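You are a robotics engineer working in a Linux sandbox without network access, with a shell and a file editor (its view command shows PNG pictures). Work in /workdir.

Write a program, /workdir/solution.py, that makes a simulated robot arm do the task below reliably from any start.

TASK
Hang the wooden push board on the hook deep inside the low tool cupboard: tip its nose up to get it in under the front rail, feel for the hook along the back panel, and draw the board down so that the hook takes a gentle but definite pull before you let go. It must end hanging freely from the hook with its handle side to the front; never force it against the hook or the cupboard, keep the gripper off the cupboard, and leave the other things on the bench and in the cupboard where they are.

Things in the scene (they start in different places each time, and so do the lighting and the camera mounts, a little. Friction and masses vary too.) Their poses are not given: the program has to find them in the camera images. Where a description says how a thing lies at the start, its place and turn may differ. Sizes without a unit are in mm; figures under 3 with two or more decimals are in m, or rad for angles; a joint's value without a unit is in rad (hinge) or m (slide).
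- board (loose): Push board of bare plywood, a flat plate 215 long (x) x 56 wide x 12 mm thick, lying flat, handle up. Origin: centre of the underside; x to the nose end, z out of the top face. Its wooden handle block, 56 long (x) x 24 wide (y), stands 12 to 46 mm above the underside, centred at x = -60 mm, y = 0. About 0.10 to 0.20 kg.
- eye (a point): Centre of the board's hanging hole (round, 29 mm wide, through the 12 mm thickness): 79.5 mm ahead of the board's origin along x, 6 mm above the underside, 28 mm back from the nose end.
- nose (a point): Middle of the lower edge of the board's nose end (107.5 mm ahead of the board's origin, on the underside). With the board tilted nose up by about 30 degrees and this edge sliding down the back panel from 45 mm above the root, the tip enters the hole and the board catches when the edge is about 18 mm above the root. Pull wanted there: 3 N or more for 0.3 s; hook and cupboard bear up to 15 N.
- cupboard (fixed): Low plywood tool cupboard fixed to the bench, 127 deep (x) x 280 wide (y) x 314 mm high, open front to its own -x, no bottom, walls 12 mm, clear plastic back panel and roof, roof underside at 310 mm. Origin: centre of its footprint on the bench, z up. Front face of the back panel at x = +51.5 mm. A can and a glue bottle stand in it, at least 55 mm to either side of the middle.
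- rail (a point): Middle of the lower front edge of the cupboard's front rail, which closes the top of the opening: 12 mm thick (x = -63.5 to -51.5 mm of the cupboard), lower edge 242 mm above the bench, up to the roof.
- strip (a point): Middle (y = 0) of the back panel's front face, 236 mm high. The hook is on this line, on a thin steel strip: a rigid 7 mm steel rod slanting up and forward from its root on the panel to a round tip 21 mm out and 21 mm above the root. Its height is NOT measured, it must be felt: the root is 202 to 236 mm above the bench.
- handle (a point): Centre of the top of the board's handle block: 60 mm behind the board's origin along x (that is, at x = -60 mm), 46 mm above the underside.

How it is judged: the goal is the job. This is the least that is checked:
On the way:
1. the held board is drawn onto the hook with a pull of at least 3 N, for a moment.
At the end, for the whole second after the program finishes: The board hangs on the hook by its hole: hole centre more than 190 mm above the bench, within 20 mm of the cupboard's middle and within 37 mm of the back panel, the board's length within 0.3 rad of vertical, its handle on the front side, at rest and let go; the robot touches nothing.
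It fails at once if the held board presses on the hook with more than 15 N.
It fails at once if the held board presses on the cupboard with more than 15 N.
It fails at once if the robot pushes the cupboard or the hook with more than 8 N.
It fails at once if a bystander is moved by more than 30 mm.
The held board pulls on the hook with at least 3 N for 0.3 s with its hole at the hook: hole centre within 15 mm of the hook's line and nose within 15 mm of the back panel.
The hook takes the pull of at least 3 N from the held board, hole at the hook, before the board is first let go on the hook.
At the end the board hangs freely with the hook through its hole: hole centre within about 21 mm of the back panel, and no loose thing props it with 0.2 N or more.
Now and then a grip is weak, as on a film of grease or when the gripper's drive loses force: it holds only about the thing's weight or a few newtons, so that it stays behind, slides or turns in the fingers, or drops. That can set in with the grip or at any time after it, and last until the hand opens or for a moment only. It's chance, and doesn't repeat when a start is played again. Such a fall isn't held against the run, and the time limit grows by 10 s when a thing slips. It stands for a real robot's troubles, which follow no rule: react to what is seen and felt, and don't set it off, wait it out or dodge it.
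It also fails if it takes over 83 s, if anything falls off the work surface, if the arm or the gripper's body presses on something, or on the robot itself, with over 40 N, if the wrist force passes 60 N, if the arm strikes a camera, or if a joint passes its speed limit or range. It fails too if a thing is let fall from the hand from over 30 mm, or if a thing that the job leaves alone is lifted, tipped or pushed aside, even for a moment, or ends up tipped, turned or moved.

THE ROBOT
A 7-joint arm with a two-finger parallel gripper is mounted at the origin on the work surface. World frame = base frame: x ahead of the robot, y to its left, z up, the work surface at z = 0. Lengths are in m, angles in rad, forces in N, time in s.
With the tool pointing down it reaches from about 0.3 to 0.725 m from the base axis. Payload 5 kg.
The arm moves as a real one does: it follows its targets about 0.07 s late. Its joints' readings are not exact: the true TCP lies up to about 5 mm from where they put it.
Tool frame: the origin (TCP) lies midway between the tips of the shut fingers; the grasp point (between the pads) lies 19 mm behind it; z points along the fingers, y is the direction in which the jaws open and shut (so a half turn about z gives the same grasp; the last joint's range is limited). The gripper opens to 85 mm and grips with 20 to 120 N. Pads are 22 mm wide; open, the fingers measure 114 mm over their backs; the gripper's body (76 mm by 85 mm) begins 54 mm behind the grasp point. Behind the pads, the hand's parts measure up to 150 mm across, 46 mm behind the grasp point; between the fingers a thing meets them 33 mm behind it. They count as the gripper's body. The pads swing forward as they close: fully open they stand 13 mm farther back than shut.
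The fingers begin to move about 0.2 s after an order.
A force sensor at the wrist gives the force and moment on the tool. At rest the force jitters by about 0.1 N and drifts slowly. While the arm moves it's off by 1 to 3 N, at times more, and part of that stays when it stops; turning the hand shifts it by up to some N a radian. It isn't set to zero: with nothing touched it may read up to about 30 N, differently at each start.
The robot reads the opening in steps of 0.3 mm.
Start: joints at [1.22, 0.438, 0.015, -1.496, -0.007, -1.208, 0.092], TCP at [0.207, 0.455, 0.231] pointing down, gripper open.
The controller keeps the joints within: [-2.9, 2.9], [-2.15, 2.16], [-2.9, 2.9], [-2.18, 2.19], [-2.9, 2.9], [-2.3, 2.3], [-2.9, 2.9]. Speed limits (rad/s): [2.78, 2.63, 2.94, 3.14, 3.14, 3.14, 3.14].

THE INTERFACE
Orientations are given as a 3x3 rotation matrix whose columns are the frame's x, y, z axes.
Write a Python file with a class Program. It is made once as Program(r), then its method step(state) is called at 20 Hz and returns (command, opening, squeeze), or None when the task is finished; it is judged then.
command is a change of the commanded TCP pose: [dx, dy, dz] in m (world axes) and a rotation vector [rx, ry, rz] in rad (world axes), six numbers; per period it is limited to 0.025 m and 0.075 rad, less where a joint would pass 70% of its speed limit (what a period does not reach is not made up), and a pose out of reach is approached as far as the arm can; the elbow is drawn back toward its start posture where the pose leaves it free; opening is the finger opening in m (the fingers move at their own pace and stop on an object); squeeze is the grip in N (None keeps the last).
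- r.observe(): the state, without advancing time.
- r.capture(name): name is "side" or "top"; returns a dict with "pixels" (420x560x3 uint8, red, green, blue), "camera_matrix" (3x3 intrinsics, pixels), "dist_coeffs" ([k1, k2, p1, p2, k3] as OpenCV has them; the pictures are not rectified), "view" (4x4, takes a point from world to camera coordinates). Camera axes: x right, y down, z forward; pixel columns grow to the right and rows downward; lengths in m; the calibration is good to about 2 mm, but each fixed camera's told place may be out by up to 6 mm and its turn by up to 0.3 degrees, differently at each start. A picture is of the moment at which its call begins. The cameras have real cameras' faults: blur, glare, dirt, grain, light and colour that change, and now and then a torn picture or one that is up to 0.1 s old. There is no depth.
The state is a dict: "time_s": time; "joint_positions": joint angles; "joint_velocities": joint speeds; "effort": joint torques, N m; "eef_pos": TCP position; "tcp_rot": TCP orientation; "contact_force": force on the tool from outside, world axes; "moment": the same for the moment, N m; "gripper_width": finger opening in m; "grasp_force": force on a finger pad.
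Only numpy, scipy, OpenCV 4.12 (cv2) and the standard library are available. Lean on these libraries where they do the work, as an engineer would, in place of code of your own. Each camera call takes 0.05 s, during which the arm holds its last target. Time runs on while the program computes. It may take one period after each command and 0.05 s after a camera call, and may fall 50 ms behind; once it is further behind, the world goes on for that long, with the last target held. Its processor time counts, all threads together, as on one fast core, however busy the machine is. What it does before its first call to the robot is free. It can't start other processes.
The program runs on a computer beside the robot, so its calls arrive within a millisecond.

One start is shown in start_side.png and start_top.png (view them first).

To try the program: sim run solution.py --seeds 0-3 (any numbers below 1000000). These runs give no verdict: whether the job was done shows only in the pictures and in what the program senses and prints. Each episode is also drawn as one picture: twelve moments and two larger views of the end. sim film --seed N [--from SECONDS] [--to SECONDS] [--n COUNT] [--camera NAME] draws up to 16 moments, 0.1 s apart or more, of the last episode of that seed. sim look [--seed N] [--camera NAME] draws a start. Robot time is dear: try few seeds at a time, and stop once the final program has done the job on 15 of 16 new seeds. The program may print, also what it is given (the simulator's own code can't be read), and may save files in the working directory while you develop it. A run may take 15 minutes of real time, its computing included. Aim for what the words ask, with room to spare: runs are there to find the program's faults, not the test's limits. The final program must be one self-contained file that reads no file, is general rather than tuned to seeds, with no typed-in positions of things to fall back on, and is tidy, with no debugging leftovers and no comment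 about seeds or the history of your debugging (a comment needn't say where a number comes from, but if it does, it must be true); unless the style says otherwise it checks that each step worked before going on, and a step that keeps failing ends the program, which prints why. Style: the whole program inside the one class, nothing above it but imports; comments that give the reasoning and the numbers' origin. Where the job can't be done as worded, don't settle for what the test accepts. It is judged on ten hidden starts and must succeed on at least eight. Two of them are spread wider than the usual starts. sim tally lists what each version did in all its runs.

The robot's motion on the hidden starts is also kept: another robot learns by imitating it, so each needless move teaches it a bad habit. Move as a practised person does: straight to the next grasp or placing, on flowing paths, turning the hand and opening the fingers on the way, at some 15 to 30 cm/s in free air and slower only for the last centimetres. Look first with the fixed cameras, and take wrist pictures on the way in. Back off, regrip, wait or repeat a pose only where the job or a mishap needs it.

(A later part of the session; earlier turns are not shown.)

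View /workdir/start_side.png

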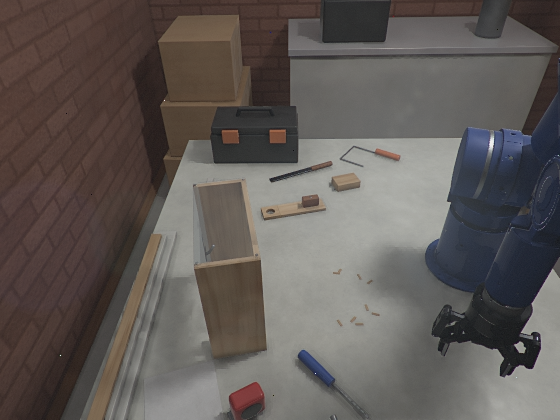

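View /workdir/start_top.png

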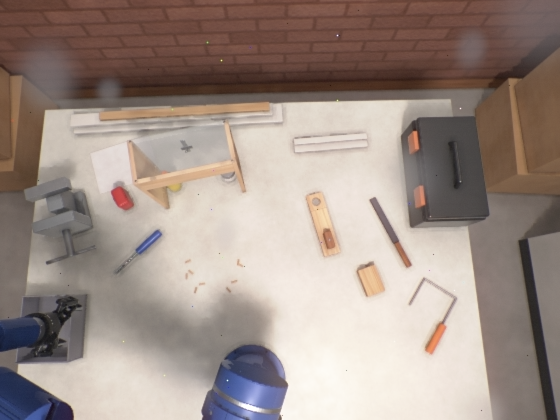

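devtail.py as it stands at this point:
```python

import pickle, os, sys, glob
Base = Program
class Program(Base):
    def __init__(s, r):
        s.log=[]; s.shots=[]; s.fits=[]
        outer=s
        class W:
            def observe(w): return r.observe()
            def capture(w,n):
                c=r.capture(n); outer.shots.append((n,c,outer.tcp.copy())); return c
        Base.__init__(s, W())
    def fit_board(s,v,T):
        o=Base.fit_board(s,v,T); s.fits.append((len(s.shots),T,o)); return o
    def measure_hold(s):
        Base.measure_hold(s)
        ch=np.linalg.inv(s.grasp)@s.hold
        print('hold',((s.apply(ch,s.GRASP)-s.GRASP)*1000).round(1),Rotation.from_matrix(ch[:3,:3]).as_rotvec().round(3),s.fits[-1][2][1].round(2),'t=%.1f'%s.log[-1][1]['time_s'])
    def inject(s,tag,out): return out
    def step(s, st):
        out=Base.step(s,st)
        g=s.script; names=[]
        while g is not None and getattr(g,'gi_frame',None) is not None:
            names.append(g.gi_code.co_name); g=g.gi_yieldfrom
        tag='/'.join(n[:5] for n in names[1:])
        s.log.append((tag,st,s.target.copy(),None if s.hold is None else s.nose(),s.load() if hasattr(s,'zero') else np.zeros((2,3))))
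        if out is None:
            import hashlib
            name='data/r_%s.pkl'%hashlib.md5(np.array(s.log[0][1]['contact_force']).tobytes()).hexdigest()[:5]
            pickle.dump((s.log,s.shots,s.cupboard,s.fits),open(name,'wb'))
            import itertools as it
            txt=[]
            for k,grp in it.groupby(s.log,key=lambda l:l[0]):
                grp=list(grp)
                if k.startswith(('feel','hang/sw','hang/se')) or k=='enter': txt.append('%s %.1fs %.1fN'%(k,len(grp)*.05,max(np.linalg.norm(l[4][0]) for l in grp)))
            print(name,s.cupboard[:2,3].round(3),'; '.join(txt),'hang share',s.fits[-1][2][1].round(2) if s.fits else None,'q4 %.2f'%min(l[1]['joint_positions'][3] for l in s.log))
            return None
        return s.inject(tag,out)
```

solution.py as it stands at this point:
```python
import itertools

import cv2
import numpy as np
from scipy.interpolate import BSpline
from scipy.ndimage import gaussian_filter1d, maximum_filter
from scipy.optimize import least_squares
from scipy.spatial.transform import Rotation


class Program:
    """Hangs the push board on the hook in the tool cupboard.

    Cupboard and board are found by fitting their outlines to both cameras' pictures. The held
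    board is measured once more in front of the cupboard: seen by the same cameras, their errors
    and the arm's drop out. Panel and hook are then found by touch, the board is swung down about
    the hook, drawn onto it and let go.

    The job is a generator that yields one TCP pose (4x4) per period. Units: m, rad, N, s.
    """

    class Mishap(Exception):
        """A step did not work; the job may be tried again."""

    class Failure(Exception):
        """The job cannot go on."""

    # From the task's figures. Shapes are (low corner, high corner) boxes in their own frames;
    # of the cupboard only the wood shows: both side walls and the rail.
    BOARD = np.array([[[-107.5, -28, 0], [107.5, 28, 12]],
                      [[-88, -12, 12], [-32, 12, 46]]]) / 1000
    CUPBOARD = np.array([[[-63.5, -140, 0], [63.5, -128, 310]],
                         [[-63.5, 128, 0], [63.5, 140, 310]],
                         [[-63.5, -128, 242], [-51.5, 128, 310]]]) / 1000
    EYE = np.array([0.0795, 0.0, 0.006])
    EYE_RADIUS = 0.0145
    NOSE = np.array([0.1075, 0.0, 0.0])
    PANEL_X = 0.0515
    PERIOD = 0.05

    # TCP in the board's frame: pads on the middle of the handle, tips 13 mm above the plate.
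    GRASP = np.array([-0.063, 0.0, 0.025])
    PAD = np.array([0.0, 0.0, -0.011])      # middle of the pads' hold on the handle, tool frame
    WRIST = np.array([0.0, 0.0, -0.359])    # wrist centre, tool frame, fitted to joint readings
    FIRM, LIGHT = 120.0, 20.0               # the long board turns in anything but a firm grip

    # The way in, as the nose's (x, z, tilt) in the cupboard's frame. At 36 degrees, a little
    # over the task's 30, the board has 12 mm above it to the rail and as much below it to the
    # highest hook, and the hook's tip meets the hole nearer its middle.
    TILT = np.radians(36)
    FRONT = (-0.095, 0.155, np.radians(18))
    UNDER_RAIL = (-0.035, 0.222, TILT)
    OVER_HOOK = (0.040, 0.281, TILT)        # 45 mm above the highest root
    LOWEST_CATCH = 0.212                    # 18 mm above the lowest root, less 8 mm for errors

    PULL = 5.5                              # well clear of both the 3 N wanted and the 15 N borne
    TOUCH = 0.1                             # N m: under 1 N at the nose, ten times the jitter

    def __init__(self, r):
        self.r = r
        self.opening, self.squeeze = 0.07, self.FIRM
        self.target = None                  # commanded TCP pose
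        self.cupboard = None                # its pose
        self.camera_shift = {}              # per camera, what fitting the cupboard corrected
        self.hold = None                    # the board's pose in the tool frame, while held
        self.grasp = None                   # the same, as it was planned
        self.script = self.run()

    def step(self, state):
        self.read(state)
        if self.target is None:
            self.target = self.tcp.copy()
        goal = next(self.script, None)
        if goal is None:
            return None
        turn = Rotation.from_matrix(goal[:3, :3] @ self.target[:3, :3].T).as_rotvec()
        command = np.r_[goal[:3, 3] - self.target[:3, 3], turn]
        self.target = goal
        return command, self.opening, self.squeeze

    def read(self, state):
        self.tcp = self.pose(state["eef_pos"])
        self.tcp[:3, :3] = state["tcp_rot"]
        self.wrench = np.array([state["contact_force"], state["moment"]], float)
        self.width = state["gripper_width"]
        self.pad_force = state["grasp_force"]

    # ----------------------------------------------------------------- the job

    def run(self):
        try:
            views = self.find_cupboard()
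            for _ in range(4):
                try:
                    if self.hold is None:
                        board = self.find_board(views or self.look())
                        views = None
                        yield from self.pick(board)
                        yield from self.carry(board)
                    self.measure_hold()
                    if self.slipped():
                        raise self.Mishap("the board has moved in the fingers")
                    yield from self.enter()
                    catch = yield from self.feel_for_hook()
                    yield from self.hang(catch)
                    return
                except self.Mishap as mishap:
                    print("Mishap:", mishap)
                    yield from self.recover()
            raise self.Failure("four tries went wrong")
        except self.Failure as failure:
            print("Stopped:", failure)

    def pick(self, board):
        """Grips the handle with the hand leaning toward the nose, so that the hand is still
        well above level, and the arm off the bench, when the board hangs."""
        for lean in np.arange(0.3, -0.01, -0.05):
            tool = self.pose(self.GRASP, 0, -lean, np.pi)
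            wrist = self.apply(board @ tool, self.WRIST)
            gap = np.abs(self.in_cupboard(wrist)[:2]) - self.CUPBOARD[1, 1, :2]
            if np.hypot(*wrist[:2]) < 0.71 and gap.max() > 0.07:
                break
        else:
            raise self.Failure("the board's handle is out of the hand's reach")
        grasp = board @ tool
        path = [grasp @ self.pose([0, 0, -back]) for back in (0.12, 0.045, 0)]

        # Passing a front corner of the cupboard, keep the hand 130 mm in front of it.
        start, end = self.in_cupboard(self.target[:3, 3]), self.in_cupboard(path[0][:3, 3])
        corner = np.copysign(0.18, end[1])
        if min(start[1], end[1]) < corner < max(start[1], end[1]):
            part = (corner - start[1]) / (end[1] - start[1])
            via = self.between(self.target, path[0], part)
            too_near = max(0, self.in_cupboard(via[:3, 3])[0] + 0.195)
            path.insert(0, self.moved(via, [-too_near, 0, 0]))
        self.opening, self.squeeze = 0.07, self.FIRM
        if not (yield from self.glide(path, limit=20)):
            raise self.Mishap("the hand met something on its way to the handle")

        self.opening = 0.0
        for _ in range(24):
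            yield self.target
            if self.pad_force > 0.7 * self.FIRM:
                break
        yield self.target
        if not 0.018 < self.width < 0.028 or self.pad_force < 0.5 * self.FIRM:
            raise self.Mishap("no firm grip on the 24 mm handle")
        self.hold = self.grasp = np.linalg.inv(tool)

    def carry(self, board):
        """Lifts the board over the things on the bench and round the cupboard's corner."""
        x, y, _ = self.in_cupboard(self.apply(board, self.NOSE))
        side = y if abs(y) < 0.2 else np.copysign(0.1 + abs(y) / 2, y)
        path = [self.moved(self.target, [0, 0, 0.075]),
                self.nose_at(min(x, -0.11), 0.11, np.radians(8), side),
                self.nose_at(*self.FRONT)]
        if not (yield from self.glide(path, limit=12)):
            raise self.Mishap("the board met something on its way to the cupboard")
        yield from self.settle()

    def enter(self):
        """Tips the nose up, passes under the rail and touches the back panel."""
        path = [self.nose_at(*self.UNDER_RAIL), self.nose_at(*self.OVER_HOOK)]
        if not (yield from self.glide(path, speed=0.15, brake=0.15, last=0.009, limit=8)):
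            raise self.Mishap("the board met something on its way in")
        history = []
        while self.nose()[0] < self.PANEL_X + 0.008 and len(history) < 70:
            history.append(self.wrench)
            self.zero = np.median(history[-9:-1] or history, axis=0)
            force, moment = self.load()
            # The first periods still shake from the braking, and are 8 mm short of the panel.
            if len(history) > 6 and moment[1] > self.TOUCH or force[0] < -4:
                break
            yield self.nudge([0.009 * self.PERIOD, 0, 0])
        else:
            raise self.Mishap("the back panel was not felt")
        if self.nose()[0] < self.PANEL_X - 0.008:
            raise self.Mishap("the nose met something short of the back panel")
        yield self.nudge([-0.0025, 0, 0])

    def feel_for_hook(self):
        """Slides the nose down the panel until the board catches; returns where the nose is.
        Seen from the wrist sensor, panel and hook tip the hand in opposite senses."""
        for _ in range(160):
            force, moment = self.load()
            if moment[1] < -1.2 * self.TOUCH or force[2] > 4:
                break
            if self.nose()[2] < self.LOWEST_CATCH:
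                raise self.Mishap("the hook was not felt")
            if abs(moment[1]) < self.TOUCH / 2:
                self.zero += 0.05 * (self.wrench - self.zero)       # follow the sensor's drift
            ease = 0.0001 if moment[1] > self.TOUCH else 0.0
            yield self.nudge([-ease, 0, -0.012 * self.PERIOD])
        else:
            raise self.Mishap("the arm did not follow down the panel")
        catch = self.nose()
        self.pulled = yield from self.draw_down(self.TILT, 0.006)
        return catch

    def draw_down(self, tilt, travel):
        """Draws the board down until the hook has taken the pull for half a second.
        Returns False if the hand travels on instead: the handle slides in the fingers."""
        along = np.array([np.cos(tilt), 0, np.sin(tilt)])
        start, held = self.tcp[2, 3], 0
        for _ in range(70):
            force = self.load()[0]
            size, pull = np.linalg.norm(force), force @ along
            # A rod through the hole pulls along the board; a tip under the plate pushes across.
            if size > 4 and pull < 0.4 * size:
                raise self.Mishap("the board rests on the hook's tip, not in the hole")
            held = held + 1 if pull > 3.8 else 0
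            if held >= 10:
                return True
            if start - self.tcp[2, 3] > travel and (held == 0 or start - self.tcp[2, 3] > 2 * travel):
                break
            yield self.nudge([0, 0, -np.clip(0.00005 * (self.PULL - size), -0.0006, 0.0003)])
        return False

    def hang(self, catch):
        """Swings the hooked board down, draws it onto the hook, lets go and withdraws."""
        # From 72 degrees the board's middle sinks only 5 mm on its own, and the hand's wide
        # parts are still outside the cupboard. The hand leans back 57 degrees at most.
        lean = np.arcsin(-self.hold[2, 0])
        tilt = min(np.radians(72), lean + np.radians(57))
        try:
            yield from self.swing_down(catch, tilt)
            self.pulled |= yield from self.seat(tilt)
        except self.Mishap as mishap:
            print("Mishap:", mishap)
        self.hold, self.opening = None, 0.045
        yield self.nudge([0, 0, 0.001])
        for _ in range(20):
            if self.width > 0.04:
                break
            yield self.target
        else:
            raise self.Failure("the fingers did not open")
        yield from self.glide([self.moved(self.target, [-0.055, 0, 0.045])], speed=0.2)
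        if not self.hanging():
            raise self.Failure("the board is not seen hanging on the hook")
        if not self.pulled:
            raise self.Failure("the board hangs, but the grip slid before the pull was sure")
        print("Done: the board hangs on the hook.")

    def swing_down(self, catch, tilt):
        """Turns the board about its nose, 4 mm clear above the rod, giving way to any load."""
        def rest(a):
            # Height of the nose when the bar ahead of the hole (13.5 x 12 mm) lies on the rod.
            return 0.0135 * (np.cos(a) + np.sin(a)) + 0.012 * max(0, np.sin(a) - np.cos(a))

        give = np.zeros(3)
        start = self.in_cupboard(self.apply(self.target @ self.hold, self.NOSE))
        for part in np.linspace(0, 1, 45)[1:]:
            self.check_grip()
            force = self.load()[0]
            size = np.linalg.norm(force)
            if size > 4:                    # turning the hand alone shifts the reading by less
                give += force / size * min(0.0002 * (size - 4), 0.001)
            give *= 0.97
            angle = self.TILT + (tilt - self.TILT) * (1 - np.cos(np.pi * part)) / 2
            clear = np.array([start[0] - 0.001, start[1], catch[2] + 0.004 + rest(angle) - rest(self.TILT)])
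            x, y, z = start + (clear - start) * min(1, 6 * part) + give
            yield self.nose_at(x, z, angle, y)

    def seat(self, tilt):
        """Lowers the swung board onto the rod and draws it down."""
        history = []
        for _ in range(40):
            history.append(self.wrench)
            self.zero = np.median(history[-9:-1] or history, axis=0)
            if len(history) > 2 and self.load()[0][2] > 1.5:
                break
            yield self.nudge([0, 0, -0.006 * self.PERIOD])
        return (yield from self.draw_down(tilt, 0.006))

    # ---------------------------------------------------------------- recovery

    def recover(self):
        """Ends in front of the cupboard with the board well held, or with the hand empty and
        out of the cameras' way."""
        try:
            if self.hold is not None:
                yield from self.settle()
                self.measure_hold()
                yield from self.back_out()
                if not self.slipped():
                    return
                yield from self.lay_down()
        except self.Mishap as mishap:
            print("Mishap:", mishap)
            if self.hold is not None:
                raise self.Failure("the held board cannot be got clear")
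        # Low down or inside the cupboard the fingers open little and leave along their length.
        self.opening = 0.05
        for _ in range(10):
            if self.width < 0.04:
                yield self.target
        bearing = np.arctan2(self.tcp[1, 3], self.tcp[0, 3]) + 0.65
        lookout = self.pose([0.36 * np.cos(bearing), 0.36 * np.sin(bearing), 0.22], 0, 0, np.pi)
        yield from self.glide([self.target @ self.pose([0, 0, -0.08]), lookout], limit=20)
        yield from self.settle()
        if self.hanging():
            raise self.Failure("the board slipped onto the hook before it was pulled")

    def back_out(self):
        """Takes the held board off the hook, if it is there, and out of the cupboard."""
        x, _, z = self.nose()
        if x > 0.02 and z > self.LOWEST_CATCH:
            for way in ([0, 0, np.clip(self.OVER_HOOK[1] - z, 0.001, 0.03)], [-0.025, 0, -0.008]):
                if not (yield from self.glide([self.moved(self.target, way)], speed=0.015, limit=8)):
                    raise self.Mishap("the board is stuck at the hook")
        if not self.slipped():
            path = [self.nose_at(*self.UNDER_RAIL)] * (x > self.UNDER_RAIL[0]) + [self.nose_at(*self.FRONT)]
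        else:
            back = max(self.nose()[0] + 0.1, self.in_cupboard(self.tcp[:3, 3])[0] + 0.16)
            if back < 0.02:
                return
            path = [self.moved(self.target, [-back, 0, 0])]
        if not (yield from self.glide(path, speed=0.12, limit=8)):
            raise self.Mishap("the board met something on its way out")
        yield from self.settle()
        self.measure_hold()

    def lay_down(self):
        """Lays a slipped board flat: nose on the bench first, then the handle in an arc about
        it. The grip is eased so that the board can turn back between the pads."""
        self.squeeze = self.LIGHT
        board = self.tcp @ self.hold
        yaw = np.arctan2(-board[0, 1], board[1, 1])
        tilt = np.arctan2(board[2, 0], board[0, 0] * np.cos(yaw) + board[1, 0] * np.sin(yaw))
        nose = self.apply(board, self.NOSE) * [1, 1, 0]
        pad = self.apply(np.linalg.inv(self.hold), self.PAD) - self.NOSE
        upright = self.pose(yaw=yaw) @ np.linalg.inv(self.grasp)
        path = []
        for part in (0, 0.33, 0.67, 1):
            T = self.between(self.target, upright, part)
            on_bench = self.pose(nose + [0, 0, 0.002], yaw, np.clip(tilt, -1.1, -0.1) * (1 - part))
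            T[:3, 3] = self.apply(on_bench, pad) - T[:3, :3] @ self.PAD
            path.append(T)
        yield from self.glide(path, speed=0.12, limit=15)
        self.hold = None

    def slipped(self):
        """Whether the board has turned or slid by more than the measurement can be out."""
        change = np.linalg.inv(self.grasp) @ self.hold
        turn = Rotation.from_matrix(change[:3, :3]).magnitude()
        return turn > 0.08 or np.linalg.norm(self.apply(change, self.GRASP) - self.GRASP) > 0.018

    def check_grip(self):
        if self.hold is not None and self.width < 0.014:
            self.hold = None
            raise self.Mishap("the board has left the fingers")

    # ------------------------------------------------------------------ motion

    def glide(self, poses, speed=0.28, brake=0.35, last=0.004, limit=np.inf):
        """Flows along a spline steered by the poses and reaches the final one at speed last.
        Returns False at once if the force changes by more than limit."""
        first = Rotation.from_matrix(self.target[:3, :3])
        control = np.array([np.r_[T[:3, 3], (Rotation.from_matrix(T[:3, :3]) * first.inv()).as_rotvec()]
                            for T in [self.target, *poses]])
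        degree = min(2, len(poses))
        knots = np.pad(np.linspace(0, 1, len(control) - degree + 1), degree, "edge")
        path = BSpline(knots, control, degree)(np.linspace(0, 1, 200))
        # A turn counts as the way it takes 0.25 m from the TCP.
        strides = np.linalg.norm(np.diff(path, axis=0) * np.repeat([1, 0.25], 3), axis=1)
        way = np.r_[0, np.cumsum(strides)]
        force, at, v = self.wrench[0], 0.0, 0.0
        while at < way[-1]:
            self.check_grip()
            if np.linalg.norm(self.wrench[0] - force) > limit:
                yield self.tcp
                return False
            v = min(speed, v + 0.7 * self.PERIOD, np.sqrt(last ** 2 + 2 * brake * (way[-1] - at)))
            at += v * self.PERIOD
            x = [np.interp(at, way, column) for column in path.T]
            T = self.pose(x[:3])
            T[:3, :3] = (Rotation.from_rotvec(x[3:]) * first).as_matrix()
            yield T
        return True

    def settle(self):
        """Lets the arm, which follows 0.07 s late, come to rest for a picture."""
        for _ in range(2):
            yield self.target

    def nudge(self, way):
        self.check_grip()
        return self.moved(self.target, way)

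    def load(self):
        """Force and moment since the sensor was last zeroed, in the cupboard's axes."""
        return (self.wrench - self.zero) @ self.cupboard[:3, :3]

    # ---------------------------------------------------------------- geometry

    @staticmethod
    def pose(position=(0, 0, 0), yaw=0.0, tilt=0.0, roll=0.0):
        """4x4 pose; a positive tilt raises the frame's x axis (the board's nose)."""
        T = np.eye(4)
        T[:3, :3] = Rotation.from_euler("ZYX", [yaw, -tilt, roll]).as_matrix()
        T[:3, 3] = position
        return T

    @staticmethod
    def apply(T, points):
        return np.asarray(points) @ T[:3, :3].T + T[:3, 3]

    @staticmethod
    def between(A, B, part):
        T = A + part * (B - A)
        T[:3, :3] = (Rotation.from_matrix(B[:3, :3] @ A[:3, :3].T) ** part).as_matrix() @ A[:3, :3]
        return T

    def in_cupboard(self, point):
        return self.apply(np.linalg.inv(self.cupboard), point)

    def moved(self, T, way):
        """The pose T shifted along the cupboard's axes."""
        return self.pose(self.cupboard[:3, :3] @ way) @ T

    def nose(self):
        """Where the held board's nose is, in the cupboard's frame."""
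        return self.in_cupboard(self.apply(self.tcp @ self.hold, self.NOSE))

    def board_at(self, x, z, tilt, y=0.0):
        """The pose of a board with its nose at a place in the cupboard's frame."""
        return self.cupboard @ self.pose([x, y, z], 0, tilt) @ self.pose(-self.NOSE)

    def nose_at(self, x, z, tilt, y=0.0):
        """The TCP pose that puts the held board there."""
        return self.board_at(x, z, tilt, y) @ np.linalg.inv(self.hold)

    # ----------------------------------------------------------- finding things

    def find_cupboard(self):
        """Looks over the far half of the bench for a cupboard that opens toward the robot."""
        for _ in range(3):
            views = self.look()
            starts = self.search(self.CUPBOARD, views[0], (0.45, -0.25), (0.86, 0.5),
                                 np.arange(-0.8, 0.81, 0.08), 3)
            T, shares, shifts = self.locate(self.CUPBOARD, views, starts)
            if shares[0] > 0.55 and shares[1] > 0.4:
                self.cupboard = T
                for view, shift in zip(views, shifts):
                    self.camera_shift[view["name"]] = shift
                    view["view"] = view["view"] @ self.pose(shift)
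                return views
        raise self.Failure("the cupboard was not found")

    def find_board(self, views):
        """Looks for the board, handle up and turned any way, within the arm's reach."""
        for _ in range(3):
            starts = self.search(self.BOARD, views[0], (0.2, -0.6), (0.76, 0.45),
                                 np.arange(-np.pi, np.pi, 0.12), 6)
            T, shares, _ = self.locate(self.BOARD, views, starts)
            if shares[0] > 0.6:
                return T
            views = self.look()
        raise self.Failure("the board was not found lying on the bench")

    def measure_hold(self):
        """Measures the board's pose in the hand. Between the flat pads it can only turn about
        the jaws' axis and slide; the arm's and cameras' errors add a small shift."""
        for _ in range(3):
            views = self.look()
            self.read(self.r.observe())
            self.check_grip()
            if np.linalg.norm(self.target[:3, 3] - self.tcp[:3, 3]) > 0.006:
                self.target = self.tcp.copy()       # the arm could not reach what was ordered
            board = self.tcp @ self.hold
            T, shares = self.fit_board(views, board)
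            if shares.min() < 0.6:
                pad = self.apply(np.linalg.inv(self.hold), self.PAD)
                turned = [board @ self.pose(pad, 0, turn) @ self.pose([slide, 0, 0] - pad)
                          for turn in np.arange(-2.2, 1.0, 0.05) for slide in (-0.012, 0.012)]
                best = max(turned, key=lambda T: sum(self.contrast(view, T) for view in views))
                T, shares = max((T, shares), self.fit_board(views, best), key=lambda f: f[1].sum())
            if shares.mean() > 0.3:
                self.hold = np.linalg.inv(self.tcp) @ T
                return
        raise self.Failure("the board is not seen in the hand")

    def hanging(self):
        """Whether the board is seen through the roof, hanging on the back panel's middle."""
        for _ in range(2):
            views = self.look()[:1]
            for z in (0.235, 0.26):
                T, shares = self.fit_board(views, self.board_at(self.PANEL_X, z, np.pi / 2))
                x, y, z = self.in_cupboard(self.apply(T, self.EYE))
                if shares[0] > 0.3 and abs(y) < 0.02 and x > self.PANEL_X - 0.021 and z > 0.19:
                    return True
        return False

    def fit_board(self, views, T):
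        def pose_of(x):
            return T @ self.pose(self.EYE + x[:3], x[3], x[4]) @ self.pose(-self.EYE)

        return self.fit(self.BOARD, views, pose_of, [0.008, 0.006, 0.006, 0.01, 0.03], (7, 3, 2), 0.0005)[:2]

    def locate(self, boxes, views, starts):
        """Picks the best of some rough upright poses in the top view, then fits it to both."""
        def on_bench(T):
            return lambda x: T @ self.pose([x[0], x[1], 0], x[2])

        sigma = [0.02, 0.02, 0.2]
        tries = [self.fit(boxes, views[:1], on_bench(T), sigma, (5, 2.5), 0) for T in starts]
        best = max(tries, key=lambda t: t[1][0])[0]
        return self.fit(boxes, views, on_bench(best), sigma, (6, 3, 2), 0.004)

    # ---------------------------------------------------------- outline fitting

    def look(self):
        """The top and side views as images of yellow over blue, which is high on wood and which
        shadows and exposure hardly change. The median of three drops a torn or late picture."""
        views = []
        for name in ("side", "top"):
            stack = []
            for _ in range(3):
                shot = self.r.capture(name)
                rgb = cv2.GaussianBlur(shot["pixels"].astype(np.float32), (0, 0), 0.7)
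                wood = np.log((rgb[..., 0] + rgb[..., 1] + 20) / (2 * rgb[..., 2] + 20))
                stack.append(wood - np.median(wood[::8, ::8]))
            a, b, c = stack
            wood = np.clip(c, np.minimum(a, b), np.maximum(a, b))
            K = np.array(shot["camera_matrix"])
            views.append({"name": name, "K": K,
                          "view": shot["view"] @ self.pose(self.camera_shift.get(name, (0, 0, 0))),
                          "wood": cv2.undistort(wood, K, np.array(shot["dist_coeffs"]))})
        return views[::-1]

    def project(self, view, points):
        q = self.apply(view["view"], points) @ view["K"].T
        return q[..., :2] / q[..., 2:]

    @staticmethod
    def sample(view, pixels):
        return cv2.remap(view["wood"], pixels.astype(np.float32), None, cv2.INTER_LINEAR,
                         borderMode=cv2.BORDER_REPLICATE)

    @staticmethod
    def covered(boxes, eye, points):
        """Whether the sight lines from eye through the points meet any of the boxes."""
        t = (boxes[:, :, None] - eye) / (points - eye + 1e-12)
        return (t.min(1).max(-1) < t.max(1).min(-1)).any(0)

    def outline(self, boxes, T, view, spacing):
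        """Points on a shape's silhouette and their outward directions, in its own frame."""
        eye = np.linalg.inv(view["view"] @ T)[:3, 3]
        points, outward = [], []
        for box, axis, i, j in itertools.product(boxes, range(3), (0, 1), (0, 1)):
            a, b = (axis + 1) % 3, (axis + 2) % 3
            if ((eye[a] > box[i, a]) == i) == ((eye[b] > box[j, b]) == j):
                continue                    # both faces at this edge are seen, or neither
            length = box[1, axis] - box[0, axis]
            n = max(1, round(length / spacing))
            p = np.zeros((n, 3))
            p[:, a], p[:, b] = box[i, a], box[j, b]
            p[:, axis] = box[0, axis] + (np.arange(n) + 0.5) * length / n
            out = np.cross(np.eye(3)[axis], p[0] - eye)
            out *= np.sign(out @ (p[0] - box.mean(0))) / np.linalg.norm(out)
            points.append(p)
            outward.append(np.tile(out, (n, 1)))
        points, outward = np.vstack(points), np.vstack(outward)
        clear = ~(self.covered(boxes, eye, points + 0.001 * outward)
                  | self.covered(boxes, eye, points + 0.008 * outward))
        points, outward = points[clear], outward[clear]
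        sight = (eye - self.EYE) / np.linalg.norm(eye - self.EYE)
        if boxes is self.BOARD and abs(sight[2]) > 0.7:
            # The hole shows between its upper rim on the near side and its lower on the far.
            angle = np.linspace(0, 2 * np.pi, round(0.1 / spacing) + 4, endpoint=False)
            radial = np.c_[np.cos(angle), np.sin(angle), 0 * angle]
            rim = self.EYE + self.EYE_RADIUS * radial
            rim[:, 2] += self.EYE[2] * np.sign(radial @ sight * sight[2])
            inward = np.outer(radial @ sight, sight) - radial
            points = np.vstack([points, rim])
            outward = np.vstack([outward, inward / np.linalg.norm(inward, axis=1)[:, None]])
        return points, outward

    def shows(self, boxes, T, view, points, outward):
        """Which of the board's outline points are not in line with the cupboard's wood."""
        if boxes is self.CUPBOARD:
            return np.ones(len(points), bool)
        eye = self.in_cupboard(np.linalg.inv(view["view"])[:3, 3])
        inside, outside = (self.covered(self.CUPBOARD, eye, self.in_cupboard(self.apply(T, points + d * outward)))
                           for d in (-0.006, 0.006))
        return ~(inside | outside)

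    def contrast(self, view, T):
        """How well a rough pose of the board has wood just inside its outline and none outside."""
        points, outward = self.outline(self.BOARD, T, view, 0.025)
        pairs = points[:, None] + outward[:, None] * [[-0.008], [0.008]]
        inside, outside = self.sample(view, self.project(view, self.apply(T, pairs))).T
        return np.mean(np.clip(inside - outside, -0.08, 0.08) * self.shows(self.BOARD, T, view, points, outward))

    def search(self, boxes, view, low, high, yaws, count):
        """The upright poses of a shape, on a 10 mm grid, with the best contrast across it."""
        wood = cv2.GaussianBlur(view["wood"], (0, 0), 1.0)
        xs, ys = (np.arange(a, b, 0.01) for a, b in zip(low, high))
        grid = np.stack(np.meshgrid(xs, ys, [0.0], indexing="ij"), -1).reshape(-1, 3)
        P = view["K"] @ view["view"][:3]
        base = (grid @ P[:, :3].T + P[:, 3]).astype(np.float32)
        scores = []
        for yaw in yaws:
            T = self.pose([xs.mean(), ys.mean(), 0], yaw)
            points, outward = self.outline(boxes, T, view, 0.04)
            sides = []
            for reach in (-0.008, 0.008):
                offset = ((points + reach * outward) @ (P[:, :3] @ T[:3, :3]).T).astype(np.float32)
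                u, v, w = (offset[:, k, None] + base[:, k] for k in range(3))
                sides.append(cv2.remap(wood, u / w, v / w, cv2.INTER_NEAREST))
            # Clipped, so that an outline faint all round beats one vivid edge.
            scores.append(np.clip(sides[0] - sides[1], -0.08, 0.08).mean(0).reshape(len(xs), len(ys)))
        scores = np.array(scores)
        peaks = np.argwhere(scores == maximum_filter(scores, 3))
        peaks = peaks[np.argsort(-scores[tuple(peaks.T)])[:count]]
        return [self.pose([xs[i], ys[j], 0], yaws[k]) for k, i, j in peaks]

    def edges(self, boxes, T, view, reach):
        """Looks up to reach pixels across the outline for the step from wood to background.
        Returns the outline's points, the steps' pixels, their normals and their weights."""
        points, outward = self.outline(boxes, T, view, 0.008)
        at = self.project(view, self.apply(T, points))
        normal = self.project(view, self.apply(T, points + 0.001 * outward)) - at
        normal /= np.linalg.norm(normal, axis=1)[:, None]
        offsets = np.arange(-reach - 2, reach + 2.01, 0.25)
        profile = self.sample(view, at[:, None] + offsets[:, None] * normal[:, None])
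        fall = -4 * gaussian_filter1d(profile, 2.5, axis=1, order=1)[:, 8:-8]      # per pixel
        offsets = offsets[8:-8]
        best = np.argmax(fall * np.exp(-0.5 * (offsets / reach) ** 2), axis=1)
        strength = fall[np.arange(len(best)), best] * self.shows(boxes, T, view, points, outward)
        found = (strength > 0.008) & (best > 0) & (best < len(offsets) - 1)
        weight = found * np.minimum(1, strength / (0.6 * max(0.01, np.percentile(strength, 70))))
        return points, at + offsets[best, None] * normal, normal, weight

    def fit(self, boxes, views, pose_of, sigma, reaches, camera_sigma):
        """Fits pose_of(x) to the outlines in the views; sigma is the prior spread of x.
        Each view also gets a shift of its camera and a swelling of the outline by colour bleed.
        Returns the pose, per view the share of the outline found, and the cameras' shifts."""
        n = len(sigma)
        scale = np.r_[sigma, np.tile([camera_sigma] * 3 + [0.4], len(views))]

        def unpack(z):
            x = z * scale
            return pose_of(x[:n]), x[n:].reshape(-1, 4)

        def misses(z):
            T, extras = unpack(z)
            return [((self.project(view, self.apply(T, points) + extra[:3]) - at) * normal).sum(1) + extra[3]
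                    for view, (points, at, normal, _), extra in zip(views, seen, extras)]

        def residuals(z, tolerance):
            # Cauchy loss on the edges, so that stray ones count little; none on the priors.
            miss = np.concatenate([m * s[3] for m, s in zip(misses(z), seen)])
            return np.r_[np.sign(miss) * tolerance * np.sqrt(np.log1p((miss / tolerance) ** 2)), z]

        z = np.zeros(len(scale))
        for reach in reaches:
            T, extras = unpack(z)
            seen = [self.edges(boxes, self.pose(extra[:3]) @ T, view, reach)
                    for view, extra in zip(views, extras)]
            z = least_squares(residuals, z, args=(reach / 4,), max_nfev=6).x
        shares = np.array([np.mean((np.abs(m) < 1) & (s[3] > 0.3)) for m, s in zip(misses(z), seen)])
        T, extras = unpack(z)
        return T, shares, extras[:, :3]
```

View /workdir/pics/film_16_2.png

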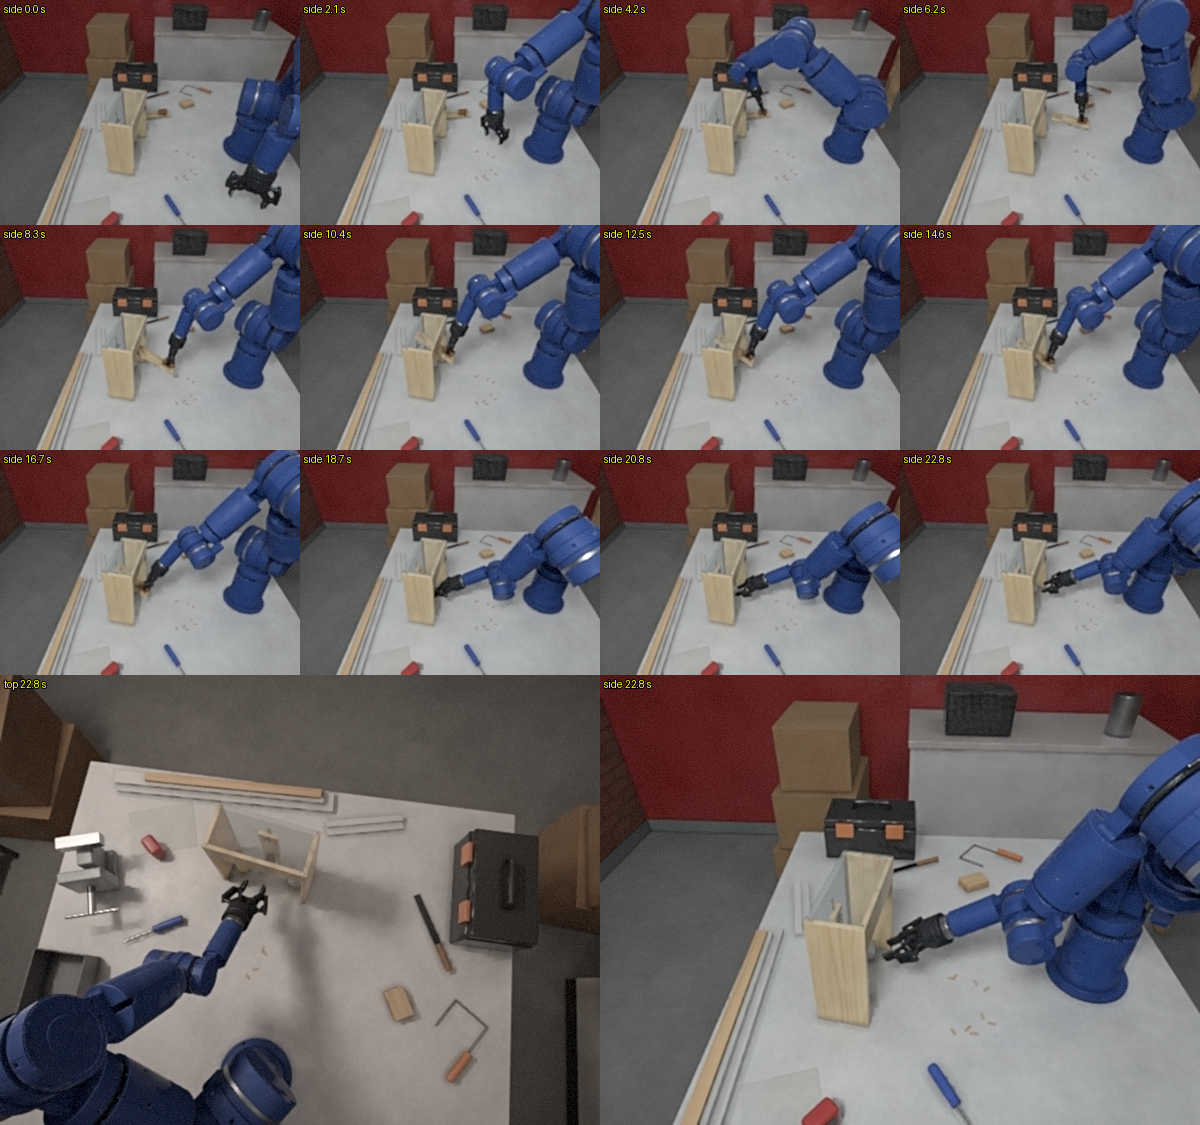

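```bash
cd /workdir; cat > ed.py <<'E'
import re
s=open('solution.py').read()
def rep(a,b):
    global s
    assert s.count(a)==1,(s.count(a),a)
    s=s.replace(a,b)
def func(name,new):
    global s
    m=re.search(r'    def %s\(self.*?(?=\n    def |\n    @|\n    # ----|\Z)'%name,s,re.S)
    s=s[:m.start()]+new.strip('\n')+'\n'+s[m.end():]
def save(): open('solution.py','w').write(s)
E
cat > p1.py <<'E'
from ed import *
rep("FRONT = (-0.095, 0.155, np.radians(18))","FRONT = (-0.095, 0.16, np.radians(15))")
rep("OVER_HOOK = (0.040, 0.281, TILT)  ","OVER_HOOK = (0.043, 0.281, TILT)  ")
rep("PULL = 5.5  ","PULL = 6.0  ")
rep('''        self.width = state["gripper_width"]''','''        self.elbow_room = 2.18 + state["joint_positions"][3]      # before it is fully folded
        self.width = state["gripper_width"]''')
rep("last=0.009","last=0.007")
rep("[0.009 * self.PERIOD, 0, 0]","[0.007 * self.PERIOD, 0, 0]")
rep("and are 8 mm short","and are 6 mm short")
rep('''                    catch = yield from self.feel_for_hook()
                    yield from self.hang(catch)
''','''                    yield from self.feel_for_hook()
                    catch = self.nose()
                    pulled = yield from self.draw_down(self.TILT)
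                    yield from self.hang(catch, pulled)
''')
rep('''        catch = self.nose()
        self.pulled = yield from self.draw_down(self.TILT, 0.006)
        return catch
''','')
rep("until the board catches; returns where the nose is.","until the board catches.")
func('draw_down','''
    def draw_down(self, tilt):
        """Draws the board down until the hook has borne it for half a second, with more than
        3 N even straight down. Returns False if the handle slides in the fingers instead."""
        along = np.array([np.cos(tilt), 0, np.sin(tilt)])
        start, held = self.tcp[2, 3], 0
        for _ in range(80):
            force = self.load()[0]
            size = np.linalg.norm(force)
            # A rod through the hole pulls along the board; a tip under the plate pushes across.
            if size > 4 and force @ along < 0.4 * size:
                raise self.Mishap("the board rests on the hook's tip, not in the hole")
            held = held + 1 if force[2] > 3.2 else 0
            if held >= 10:
                return True
            if start - self.tcp[2, 3] > (0.01 if held else 0.006):
                break
            # The joints stick and then jump, at some 12 N per mm, so the target is kept within
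            # a millimetre of the hand and is taken back faster than it is put forward.
            lead = self.tcp[2, 3] - self.target[2, 3]
            lack = max(self.PULL - size, 2 * (3.6 - force[2]) * (size < 8))
            down = lack * (0.00005 if lack > 0 else 0.00015)
            yield self.nudge([0, 0, -np.clip(down, min(0, -0.0005 - lead), max(0, 0.001 - lead))])
        return False
''')
func('hang','''
    def hang(self, catch, pulled):
        """Swings the hooked board down, lets go and withdraws."""
        try:
            tilt = yield from self.swing_down(catch)
            if not pulled:
                # Steeper, the board's own weight adds to whatever a weak grip can pull.
                yield from self.seat()
                pulled = yield from self.draw_down(tilt)
        except self.Mishap as mishap:
            print("Mishap:", mishap)
        self.hold, self.opening = None, 0.045
        for _ in range(20):
            yield self.target
            if self.width > 0.035:
                break
        else:
            raise self.Failure("the fingers did not open")
        yield from self.glide([self.withdrawn()], speed=0.2)
        if not self.hanging():
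            raise self.Failure("the board is not seen hanging on the hook")
        if not pulled:
            raise self.Failure("the board hangs, but the grip slid before the pull was sure")
        print("Done: the board hangs on the hook.")

    def withdrawn(self):
        """Out of the cupboard, the hand coming upright so that the elbow need not fold more."""
        return self.moved(self.target, [-0.05, 0, 0.03]) @ self.pose(tilt=0.28)
''')
func('swing_down','''
    def swing_down(self, catch):
        """Turns the board about its nose, clear of rod and panel; returns the tilt reached."""
        def rest(a):
            # Height of the nose when the bar ahead of the hole (13.5 x 12 mm) lies on the rod.
            return 0.0135 * (np.cos(a) + np.sin(a)) + 0.012 * max(0, np.sin(a) - np.cos(a))

        # From 72 degrees the board's middle sinks only 5 mm on its own, and the hand's wide
        # parts are still outside the cupboard. The hand leans back 57 degrees at most.
        end = min(np.radians(72), np.arcsin(-self.hold[2, 0]) + np.radians(57))
        start = self.in_cupboard(self.apply(self.target @ self.hold, self.NOSE))
        tilt, rate, give = self.TILT, 0.0, np.zeros(3)
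        for n in itertools.count(1):
            self.check_grip()
            rate = min(0.45, rate + 0.6 * self.PERIOD, np.sqrt(1.0 * (end - tilt)), 6 * (self.elbow_room - 0.05))
            if n > 5 and rate < 0.05:
                return tilt
            tilt = min(end, tilt + max(0, rate) * self.PERIOD)
            # Give way to any load greater than turning the hand shifts the reading by.
            force = self.load()[0]
            size = np.linalg.norm(force)
            give = 0.95 * give + force / max(size, 1) * np.clip(0.0002 * (size - 4), 0, 0.001) * (n > 6)
            # Lift a little along the rod at first, and come half of that back toward the end.
            clear = np.array([-0.0025, 0, 0.005]) * np.interp(end - tilt, [0, 0.15], [0.5, 1])
            wanted = np.array([*start[:2], catch[2] + rest(tilt) - rest(self.TILT)]) + clear
            x, y, z = start + (wanted - start) * min(1, n / 5) + give
            yield self.nose_at(x, z, tilt, y)
''')
func('seat','''
    def seat(self):
        """Lowers the swung board onto the rod."""
        history = []
        for _ in range(35):
            history.append(self.wrench)
            self.zero = np.median(history[-12:-1] or history, axis=0)
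            if len(history) > 2 and self.load()[0][2] > 1.2:
                break
            yield self.nudge([0, 0, -0.006 * self.PERIOD])
''')
save()
E
python3 p1.py; sed -i "s/('feel','hang\/sw','hang\/se')/('feel','draw','hang\/sw','hang\/se','hang\/dr')/; s/txt.append('%s %.1fs %.1fN'%(k,len(grp)\*.05,max(np.linalg.norm(l\[4\]\[0\]) for l in grp)))/txt.append('%s %.1fs %.1fN'%(k,len(grp)*.05,max(np.linalg.norm(l[4][0]) for l in grp[(6 if 'swing' in k else 0):] or grp))+' x=%.1f,%.1f,%.0f'%tuple(1000*(grp[-1][3] if grp[-1][3] is not None else np.zeros(3))))/" devtail.py
cat solution.py devtail.py > dev.py; sim run dev.py --seeds 4-9
```

```text
seed 4: ran (19.61 s, 0.36 s of it while the program computed)
  peaks (forces smoothed over 0.04 s; joint_speed as a share of its limit): {'wrist_N': 13.05, 'joint_speed': 0.33}
  printed:
    hold [-4.   3.   3.4] [ 0.     0.002 -0.01 ] [0.95 0.86] t=7.9
    Done: the board hangs on the hook.
    data/r_55350.pkl [0.669 0.092] enter 1.4s 1.3N x=52.0,0.3,282; feel_ 2.5s 3.4N x=49.5,1.5,253; draw_ 0.9s 6.3N x=50.0,1.0,252; hang/swing 2.1s 12.3N x=48.9,-7.3,265 hang share [0.85] q4 -1.94
seed 5: ran (20.69 s, 0.59 s of it while the program computed)
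  peaks (forces smoothed over 0.04 s; joint_speed as a share of its limit): {'wrist_N': 12.54, 'joint_speed': 0.37}
  printed:
    hold [-2.3  1.2  0.7] [-0.    -0.004 -0.006] [0.89 0.92] t=7.7
    Done: the board hangs on the hook.
    data/r_0915e.pkl [0.624 0.224] enter 1.4s 2.8N x=52.0,0.3,282; feel_ 3.7s 2.8N x=49.9,0.4,239; draw_ 0.7s 7.0N x=50.1,0.2,238; hang/swing 2.1s 15.1N x=48.2,-3.5,249 hang share [0.8] q4 -1.97
seed 6: ran (19.43 s, 0.38 s of it while the program computed)
  peaks (forces smoothed over 0.04 s; joint_speed as a share of its limit): {'wrist_N': 17.07, 'joint_speed': 0.37}
  printed:
    hold [-1.4  2.7 -1.5] [-0.    -0.017 -0.007] [0.93 0.95] t=7.1
    Done: the board hangs on the hook.
    data/r_4a3fb.pkl [0.646 0.156] enter 1.4s 2.2N x=52.0,0.3,282; feel_ 3.1s 2.5N x=49.7,0.3,246; draw_ 0.9s 10.5N x=50.1,0.0,245; hang/swing 2.1s 14.9N x=47.0,-4.5,259 hang share [0.79] q4 -1.98
seed 7: ran (21.79 s, 0.29 s of it while the program computed)
  peaks (forces smoothed over 0.04 s; joint_speed as a share of its limit): {'wrist_N': 12.82, 'joint_speed': 0.31}
  printed:
    hold [-5.9  0.9  0.8] [-0.    -0.    -0.001] [0.95 0.96] t=7.9
    Done: the board hangs on the hook.
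    data/r_fa90e.pkl [0.632 0.158] enter 1.4s 1.1N x=51.7,0.3,282; feel_ 4.9s 2.7N x=49.4,0.3,224; draw_ 0.7s 7.6N x=49.7,0.1,223; hang/swing 2.1s 15.4N x=48.1,-4.9,238 hang share [0.77] q4 -1.97
seed 8: ran (20.57 s, 0.47 s of it while the program computed)
  peaks (forces smoothed over 0.04 s; joint_speed as a share of its limit): {'wrist_N': 15.49, 'joint_speed': 0.34}
  printed:
    hold [-2.7 -3.4  2.9] [-0.     0.001  0.006] [0.95 0.92] t=7.8
    Done: the board hangs on the hook.
    data/r_0f0a2.pkl [0.604 0.248] enter 1.3s 1.8N x=51.4,0.2,282; feel_ 3.7s 2.0N x=49.1,0.3,239; draw_ 0.9s 8.2N x=49.4,0.1,238; hang/swing 2.1s 9.9N x=45.3,-2.3,249 hang share [0.79] q4 -2.01
seed 9: ran (17.64 s, 0.24 s of it while the program computed)
  peaks (forces smoothed over 0.04 s; joint_speed as a share of its limit): {'wrist_N': 14.49, 'joint_speed': 0.4}
  printed:
    hold [-3.2  7.2  1.7] [-0.    -0.005 -0.011] [0.68 0.95] t=7.0
    Done: the board hangs on the hook.
    data/r_46f51.pkl [0.642 0.071] enter 1.2s 1.5N x=51.0,0.3,282; feel_ 2.1s 2.0N x=48.8,0.1,258; draw_ 1.1s 12.8N x=49.3,0.3,256; hang/swing 1.3s 14.2N x=45.5,2.9,264 hang share [0.73] q4 -2.13
seed 4 drawn, picture: /workdir/pics/film_22_4.png
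seed 5 drawn, picture: /workdir/pics/film_22_5.png
seed 6 drawn, picture: /workdir/pics/film_22_6.png
seed 7 drawn, picture: /workdir/pics/film_22_7.png
seed 8 drawn, picture: /workdir/pics/film_22_8.png
seed 9 drawn, picture: /workdir/pics/film_22_9.png
6 run
```

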